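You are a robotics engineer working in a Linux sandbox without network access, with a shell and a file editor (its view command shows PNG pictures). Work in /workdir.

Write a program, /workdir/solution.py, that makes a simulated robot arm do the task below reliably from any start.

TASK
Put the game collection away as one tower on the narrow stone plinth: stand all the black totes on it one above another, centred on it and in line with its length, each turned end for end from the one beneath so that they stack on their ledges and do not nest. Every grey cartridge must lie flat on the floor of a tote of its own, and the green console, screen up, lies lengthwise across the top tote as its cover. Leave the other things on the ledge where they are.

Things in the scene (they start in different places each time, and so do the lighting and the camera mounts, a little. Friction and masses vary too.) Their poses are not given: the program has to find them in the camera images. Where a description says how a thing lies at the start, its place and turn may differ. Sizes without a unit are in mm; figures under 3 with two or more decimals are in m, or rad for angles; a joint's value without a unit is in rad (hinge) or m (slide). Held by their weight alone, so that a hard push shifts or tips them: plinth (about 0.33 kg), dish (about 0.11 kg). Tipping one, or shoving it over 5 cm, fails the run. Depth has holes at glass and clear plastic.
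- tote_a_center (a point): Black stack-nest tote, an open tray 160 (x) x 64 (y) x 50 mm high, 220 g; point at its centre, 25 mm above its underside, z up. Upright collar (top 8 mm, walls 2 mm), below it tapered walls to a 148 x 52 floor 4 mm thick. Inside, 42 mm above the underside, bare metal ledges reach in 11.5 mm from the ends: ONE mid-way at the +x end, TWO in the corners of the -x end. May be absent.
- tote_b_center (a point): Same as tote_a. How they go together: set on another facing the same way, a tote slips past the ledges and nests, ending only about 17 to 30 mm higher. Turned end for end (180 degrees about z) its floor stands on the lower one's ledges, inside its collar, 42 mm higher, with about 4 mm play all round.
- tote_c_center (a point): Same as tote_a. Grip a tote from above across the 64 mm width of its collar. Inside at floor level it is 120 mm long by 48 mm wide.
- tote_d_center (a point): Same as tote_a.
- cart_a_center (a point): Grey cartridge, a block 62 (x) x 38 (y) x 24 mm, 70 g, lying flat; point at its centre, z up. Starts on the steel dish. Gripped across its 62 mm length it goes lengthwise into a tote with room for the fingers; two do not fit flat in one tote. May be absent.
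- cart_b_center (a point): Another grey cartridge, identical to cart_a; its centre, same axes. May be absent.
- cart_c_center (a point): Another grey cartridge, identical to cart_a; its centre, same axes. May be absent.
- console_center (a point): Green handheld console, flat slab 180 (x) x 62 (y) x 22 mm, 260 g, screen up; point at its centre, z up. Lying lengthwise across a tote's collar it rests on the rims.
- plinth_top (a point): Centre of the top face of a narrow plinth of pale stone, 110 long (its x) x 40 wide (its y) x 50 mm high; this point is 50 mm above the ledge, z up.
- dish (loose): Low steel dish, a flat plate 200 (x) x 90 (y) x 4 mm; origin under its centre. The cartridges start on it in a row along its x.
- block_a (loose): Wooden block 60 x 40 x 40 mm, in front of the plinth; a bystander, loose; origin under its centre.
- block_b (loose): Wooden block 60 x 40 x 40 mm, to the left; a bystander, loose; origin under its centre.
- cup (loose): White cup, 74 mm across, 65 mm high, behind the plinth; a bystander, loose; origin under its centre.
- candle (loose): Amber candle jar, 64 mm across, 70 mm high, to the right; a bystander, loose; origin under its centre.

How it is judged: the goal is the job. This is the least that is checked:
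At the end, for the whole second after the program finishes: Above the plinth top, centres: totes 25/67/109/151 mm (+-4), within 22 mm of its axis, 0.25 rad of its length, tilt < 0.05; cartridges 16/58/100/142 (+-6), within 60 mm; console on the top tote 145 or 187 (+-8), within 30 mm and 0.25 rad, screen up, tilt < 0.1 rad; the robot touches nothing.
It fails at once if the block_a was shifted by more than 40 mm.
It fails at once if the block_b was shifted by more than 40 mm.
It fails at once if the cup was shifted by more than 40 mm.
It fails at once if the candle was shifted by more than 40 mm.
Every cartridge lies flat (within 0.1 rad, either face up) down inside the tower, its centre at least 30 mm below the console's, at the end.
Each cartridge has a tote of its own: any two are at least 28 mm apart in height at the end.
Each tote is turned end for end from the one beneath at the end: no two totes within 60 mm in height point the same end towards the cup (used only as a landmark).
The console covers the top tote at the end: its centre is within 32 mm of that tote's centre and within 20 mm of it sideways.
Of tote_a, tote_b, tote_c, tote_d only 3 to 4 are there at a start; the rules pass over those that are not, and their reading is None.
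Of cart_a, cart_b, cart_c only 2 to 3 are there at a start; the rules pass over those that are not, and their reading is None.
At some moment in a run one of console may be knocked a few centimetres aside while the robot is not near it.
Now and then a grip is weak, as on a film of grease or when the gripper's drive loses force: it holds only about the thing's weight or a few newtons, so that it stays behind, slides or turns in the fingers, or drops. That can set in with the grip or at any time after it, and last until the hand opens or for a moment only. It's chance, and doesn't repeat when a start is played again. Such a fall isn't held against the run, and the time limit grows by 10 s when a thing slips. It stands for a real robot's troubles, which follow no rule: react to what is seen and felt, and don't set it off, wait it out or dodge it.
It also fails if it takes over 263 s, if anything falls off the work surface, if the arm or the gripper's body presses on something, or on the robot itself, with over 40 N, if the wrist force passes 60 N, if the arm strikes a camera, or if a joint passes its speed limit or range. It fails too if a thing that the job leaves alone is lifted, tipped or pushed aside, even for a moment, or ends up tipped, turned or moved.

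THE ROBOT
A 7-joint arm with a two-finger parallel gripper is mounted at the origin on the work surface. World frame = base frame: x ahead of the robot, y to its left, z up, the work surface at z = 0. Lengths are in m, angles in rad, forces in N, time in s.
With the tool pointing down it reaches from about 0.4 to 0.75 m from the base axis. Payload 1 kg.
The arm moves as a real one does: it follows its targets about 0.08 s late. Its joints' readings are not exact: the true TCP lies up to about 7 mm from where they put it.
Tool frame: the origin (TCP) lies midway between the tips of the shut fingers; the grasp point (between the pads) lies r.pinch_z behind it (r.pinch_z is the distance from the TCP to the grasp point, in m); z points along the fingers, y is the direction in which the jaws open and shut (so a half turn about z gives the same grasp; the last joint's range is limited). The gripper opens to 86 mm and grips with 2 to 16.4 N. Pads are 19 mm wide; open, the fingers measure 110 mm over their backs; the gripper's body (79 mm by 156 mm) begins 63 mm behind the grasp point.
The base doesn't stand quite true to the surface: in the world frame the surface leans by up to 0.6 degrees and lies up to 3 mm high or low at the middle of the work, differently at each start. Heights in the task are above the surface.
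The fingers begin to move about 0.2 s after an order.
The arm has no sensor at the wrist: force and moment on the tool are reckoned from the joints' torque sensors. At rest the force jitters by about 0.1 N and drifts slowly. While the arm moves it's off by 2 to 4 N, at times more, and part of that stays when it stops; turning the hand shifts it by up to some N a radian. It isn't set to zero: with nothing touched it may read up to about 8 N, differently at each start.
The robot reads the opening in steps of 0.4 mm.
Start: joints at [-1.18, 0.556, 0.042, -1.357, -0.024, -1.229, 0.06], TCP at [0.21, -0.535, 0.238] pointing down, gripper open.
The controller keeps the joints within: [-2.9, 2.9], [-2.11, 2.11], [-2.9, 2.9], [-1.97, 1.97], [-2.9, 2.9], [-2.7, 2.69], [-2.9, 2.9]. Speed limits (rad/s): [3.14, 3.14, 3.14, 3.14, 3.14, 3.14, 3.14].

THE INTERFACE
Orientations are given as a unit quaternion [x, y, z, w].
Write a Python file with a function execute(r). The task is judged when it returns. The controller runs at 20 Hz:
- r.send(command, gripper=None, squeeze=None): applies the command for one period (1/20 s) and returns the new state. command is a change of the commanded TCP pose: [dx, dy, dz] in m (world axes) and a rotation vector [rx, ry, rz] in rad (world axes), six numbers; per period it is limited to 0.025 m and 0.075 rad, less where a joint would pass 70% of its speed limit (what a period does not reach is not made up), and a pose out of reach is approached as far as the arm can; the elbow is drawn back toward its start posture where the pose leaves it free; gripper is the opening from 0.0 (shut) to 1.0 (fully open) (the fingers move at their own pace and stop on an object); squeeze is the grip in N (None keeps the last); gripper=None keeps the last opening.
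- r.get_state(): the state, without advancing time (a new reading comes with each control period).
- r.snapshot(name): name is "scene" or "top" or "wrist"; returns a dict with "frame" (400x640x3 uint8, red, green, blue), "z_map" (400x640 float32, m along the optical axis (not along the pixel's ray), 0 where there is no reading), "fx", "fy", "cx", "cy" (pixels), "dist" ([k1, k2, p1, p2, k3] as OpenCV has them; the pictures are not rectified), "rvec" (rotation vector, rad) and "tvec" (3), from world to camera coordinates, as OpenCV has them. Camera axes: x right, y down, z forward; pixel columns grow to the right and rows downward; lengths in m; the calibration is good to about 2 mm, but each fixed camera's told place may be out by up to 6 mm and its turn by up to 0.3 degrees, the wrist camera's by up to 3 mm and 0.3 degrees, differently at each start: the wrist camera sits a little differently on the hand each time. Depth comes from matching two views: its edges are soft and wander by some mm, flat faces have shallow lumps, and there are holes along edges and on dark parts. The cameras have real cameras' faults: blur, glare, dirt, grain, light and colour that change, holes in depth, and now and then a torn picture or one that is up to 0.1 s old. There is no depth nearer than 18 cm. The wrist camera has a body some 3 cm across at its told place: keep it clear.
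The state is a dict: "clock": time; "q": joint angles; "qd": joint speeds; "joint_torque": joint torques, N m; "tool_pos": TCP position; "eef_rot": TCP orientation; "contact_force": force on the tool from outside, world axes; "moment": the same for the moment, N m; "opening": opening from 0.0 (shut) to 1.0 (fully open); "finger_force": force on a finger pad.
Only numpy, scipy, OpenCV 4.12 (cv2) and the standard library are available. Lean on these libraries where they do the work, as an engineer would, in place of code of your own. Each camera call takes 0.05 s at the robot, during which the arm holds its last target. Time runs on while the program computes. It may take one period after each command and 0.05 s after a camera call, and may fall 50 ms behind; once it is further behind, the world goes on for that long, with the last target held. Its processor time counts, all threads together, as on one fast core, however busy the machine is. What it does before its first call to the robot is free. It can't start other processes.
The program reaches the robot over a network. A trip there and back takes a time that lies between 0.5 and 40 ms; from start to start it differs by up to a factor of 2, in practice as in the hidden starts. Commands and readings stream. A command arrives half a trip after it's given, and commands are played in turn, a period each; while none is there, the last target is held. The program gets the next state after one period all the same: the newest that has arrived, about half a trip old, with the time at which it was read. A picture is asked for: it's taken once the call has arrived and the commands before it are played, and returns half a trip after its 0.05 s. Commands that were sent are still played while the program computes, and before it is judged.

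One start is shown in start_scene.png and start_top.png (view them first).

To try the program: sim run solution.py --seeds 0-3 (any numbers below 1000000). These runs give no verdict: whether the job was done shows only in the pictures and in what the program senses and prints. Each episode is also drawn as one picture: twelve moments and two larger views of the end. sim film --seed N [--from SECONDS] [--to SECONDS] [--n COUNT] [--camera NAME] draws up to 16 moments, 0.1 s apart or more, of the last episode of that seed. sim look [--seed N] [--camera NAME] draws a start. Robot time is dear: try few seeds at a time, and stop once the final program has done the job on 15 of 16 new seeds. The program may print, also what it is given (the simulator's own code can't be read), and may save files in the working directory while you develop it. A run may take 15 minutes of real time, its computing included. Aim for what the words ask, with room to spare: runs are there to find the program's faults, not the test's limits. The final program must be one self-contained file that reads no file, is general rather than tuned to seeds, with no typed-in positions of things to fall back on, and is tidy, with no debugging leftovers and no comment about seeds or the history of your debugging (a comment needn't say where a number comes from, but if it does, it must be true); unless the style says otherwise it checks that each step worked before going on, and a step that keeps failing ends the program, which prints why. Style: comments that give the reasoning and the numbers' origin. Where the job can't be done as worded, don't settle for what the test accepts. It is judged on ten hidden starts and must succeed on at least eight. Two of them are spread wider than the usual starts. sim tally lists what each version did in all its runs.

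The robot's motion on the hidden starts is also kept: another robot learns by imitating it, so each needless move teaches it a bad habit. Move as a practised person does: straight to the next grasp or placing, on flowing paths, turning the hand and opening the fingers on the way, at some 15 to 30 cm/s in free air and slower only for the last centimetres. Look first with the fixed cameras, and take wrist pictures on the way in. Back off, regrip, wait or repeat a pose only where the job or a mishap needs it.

View /workdir/start_scene.png

View /workdir/start_top.png

```bash
cd /workdir; ls -la; sim --help; nproc; python3 -c "import numpy, scipy, cv2; print(numpy.__version__, scipy.__version__, cv2.__version__)"; python3 -c "import matplotlib"
```

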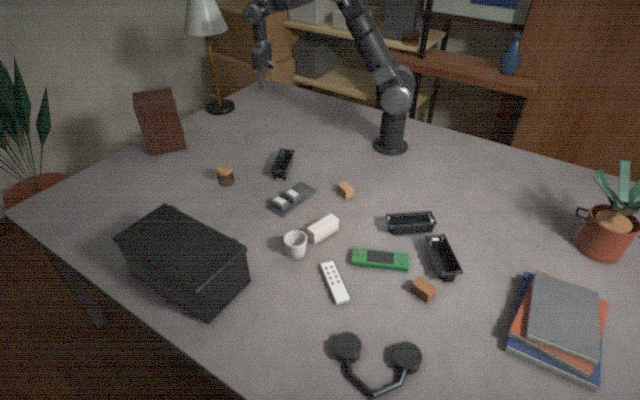

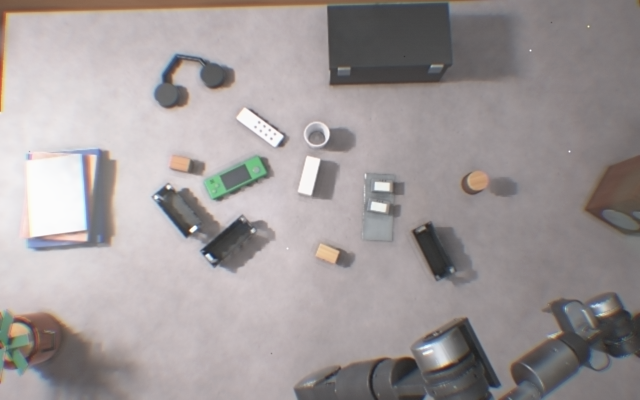

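```text
total 796
drwxr-xr-x  3 agent agent   4096 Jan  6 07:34 .
drwxr-xr-x 23 root  root    4096 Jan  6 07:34 ..
drwxr-xr-x  2 agent agent   4096 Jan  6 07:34 pics
-rw-r--r--  1 agent agent 536955 Jan  1  1970 start_scene.png
-rw-r--r--  1 agent agent 261920 Jan  1  1970 start_top.png
usage: sim [-h] {run,look,film,tally} ...

positional arguments:
  {run,look,film,tally}

options:
  -h, --help            show this help message and exit
4
2.3.5 1.16.1 4.12.0
Traceback (most recent call last):
  File "<string>", line 1, in <module>
    import matplotlib
ModuleNotFoundError: No module named 'matplotlib'
```

```bash
cd /workdir; for c in run look film tally; do sim $c --help; done; ls pics; sim tally
```

```text
usage: sim run [-h] [--seeds SEEDS] [--film] program

positional arguments:
  program

options:
  -h, --help     show this help message and exit
  --seeds SEEDS
  --film
usage: sim look [-h] [--seed SEED] [--camera CAMERA]

options:
  -h, --help       show this help message and exit
  --seed SEED
  --camera CAMERA
usage: sim film [-h] [--seed SEED] [--from START] [--to STOP] [--n N]
                [--camera CAMERA]

options:
  -h, --help       show this help message and exit
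  --seed SEED
  --from START
  --to STOP
  --n N
  --camera CAMERA
usage: sim tally [-h] [program]

positional arguments:
  program

options:
  -h, --help  show this help message and exit
no runs yet
```

```bash
cd /workdir; mkdir -p dev data; cat > dev/probe.py <<'E'
import numpy as np, pickle, time, os
from scipy.spatial.transform import Rotation as R
def execute(r):
    print([a for a in dir(r) if not a.startswith('_')], r.pinch_z)
    s=r.get_state(); print(s)
    out={'s':s}
    for n in ['top','scene','wrist']:
        out[n]=[r.snapshot(n) for i in range(4)]
        d=out[n][0]
        Rm=R.from_rotvec(np.ravel(d['rvec'])).as_matrix()
        print(n,{k:v for k,v in d.items() if k not in('frame','z_map')}, -Rm.T@np.ravel(d['tvec']), Rm.T)
    print(r.get_state()['clock'])
    i=0
    while os.path.exists(f'/workdir/data/p{i}.pkl'): i+=1
    pickle.dump(out,open(f'/workdir/data/p{i}.pkl','wb'))
E
sim run dev/probe.py --seeds 0-1; ls data pics; sim look --seed 2 --camera top; sim look --seed 3 --camera top
```

```text
seed 0: ran (2.02 s)
  peaks (forces smoothed over 0.04 s; joint_speed as a share of its limit): {'wrist_N': 0.89, 'joint_speed': 0.01}
  printed:
    ['Unreachable', 'get_state', 'pinch_z', 'send', 'snapshot'] 0.0115
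    {'clock': 0.0, 'q': array([-1.18034095,  0.56648207,  0.04380268, -1.35824914, -0.02133795,
           -1.22958228,  0.06033361]), 'qd': array([-0.0039642 ,  0.01250969,  0.00111981, -0.00717137,  0.00309819,
            0.00395987, -0.00057216]), 'joint_torque': array([ -1.1632828 , -30.75371065,  -2.66140991,  13.23892068,
            -1.11688213,   0.15184761,   0.06238789]), 'tool_pos': array([ 0.21096526, -0.53372957,  0.23172457]), 'eef_rot': array([ 0.82636229, -0.5631032 , -0.00434095, -0.00461707]), 'contact_force': array([ 1.32515863,  1.04965681, -1.66266129]), 'moment': array([ 0.16801376, -0.14795337,  0.0394179 ]), 'finger_force': 0.0, 'opening': 1.0016366612111294}
    top {'fx': 534.53, 'fy': 534.53, 'cx': 319.5, 'cy': 199.5, 'dist': array([0., 0., 0., 0., 0.]), 'rvec': array([ 2.14003329, -2.15645716,  0.14351519]), 'tvec': array([0.02438564, 0.57486834, 1.50978599])} [0.36262338 0.01445172 1.57442607] [[-0.00732679 -0.99053116  0.13709247]
     [-0.99996248  0.00789126  0.0035744 ]
     [-0.00462238 -0.13706114 -0.9905518 ]]
    scene {'fx': 385.01666666666665, 'fy': 385.1333333333334, 'cx': 322.5444444444445, 'cy': 201.2722222222222, 'dist': array([ 5.900e-03, -4.444e-02, -1.500e-04, -7.000e-05,  3.001e-02]), 'rvec': array([ 1.22308465,  2.24911289, -0.98084331]), 'tvec': array([ 0.26781949, -0.28572313,  1.75903593])} [1.40660468 0.56683167 0.97351811] [[-0.53874035  0.56375771 -0.62604799]
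     [ 0.84237415  0.37178496 -0.39010478]
     [ 0.01283065 -0.73753183 -0.67519048]]
    wrist {'fx': 392.96, 'fy': 391.87, 'cx': 312.03, 'cy': 202.01, 'dist': array([-0.05149,  0.05464, -0.00058,  0.00043, -0.01781]), 'rvec': array([-0.56869541,  3.00631174,  0.4347216 ]), 'tvec': array([-0.00803727,  0.51503859,  0.54523108])} [ 0.22846138 -0.6067299   0.37721413] [[-0.93100359 -0.35059666 -0.10155931]
     [-0.36500497  0.89276552  0.2640854 ]
     [-0.00191881  0.28293411 -0.95913743]]
    0.7167
seed 1: ran (2.02 s)
  peaks (forces smoothed over 0.04 s; joint_speed as a share of its limit): {'wrist_N': 1.5, 'joint_speed': 0.01}
  printed:
    ['Unreachable', 'get_state', 'pinch_z', 'send', 'snapshot'] 0.0115
    {'clock': 0.0, 'q': array([-1.18062138,  0.56691861,  0.04376319, -1.36638444, -0.02129585,
           -1.22948239,  0.060291  ]), 'qd': array([-0.00237549,  0.01313658,  0.00310062, -0.00883841,  0.003417  ,
           -0.00049225,  0.00039224]), 'joint_torque': array([ 8.13644316e-01, -3.01938721e+01, -1.33317286e+00,  8.65577195e+00,
           -4.41139358e-01, -3.38003039e-01, -2.07345461e-02]), 'tool_pos': array([ 0.20941347, -0.53057434,  0.22883283]), 'eef_rot': array([ 0.82630273, -0.56312869, -0.0079521 , -0.00682949]), 'contact_force': array([-0.25735471, -2.06822152, -0.45754335]), 'moment': array([-0.01082116, -0.00243976, -0.03200406]), 'finger_force': 0.0, 'opening': 1.0016366612111294}
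    top {'fx': 534.53, 'fy': 534.53, 'cx': 319.5, 'cy': 199.5, 'dist': array([0., 0., 0., 0., 0.]), 'rvec': array([ 2.12785921, -2.17150729,  0.14345663]), 'tvec': array([0.0482361 , 0.56994723, 1.53120714])} [0.35804602 0.03466118 1.59447907] [[-0.02002864 -0.99057345  0.13551052]
     [-0.99979132  0.02038873  0.00126982]
     [-0.00402074 -0.13545681 -0.99077509]]
    scene {'fx': 385.01666666666665, 'fy': 385.1333333333334, 'cx': 322.5444444444445, 'cy': 201.2722222222222, 'dist': array([ 5.900e-03, -4.444e-02, -1.500e-04, -7.000e-05,  3.001e-02]), 'rvec': array([ 1.24248029,  2.21365013, -0.99188293]), 'tvec': array([ 0.25026325, -0.29629218,  1.73537545])} [1.41688834 0.55133497 0.92217454] [[-0.5167103   0.56182951 -0.64603256]
     [ 0.8560935   0.34847569 -0.38166559]
     [ 0.01069565 -0.75027481 -0.66103957]]
    wrist {'fx': 392.96, 'fy': 391.87, 'cx': 312.03, 'cy': 202.01, 'dist': array([-0.05149,  0.05464, -0.00058,  0.00043, -0.01781]), 'rvec': array([-0.56779065,  3.00281079,  0.44586392]), 'tvec': array([-0.00846483,  0.50950522,  0.54557669])} [ 0.22738764 -0.60467268  0.37414832] [[-0.93103207 -0.349576   -0.10476596]
     [-0.36493497  0.89079283  0.27075931]
     [-0.00132619  0.29031836 -0.9569292 ]]
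    0.7167
2 run
data:
p0.pkl
p1.pkl

pics:
picture: /workdir/pics/look_1.png
picture: /workdir/pics/look_2.png
```

View /workdir/pics/look_1.png

View /workdir/pics/look_2.png

```bash
cd /workdir; cat > dev/v.py <<'E'
import pickle,numpy as np,cv2
from scipy.spatial.transform import Rotation as R
def world(d):
    K=np.array([[d['fx'],0,d['cx']],[0,d['fy'],d['cy']],[0,0,1]])
    uv=np.stack(np.meshgrid(np.arange(640),np.arange(400)),-1).reshape(-1,1,2).astype(np.float32)
    n=cv2.undistortPoints(uv,K,np.array(d['dist'])).reshape(400,640,2)
    P=np.dstack([n,np.ones((400,640))])*d['z_map'][...,None]
    Rm=R.from_rotvec(np.ravel(d['rvec'])).as_matrix()
    return (P-np.ravel(d['tvec']))@Rm
def hm(d,lo=-.02,hi=.08):
    W=world(d); h=cv2.applyColorMap(np.clip((W[...,2]-lo)/(hi-lo)*255,0,255).astype(np.uint8),cv2.COLORMAP_TURBO); h[d['z_map']==0]=0; return h
if __name__=='__main__':
  for i in (0,1):
    o=pickle.load(open(f'data/p{i}.pkl','rb'))
    rows=[]
    d=o['top'][0]
    a=np.hstack([d['frame'][80:320,120:520,::-1],hm(d)[80:320,120:520]])
    d=o['scene'][0]
    b=np.hstack([d['frame'][110:350,140:540,::-1],hm(d)[110:350,140:540]])
    d=o['wrist'][0]
    c=cv2.resize(np.hstack([d['frame'][...,::-1],hm(d)]),(1600,500))
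    cv2.imwrite(f'data/v{i}.png',np.vstack([cv2.resize(np.vstack([a,b]),None,fx=2,fy=2,interpolation=cv2.INTER_CUBIC),c]))
    s=o['s']; Rt=R.from_quat(s['eef_rot']).as_matrix(); Rm=R.from_rotvec(np.ravel(d['rvec'])).as_matrix()
    print(Rt.T@(-Rm.T@d['tvec']-s['tool_pos']), Rt.T@Rm.T, Rt)
E
python3 dev/v.py
```

View /workdir/data/v0.png

View /workdir/data/v1.png

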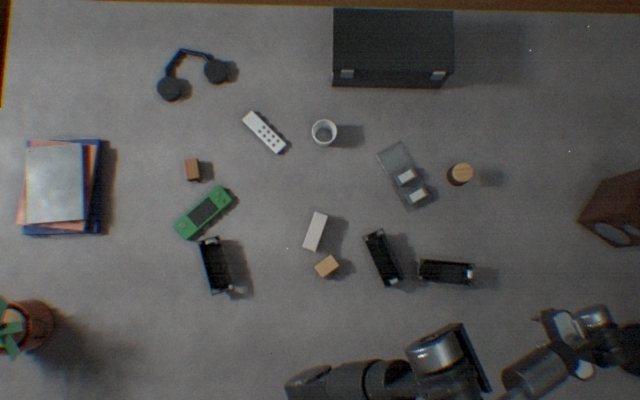

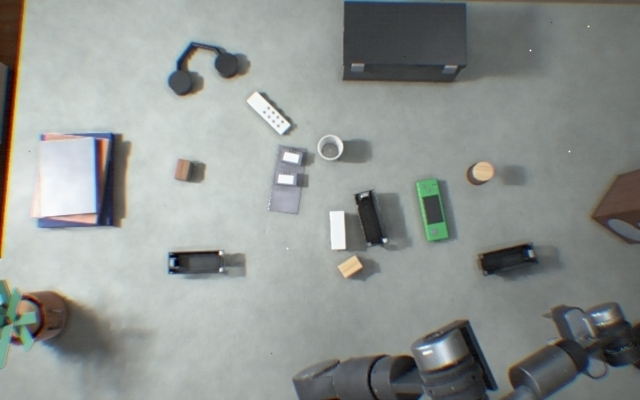

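```text
[ 0.07253479  0.0100201  -0.14642636] [[-8.50936039e-04 -9.62566941e-01 -2.71042728e-01]
 [ 9.99999308e-01 -1.03935171e-03  5.51610993e-04]
 [-8.12671231e-04 -2.71042071e-01  9.62567159e-01]] [[ 0.36579189 -0.93069458 -0.00197462]
 [-0.93061441 -0.36578695  0.01251955]
 [-0.01237416 -0.00274194 -0.99991968]]
[ 0.07249481  0.01002831 -0.14688146] [[-8.20603675e-04 -9.62770663e-01 -2.70318288e-01]
 [ 9.99999176e-01 -1.05693239e-03  7.28698377e-04]
 [-9.87277574e-04 -2.70317468e-01  9.62770737e-01]] [[ 0.36564569 -0.93073816 -0.00544992]
 [-0.93052093 -0.36567887  0.02024257]
 [-0.02083345 -0.00233035 -0.99978024]]
```

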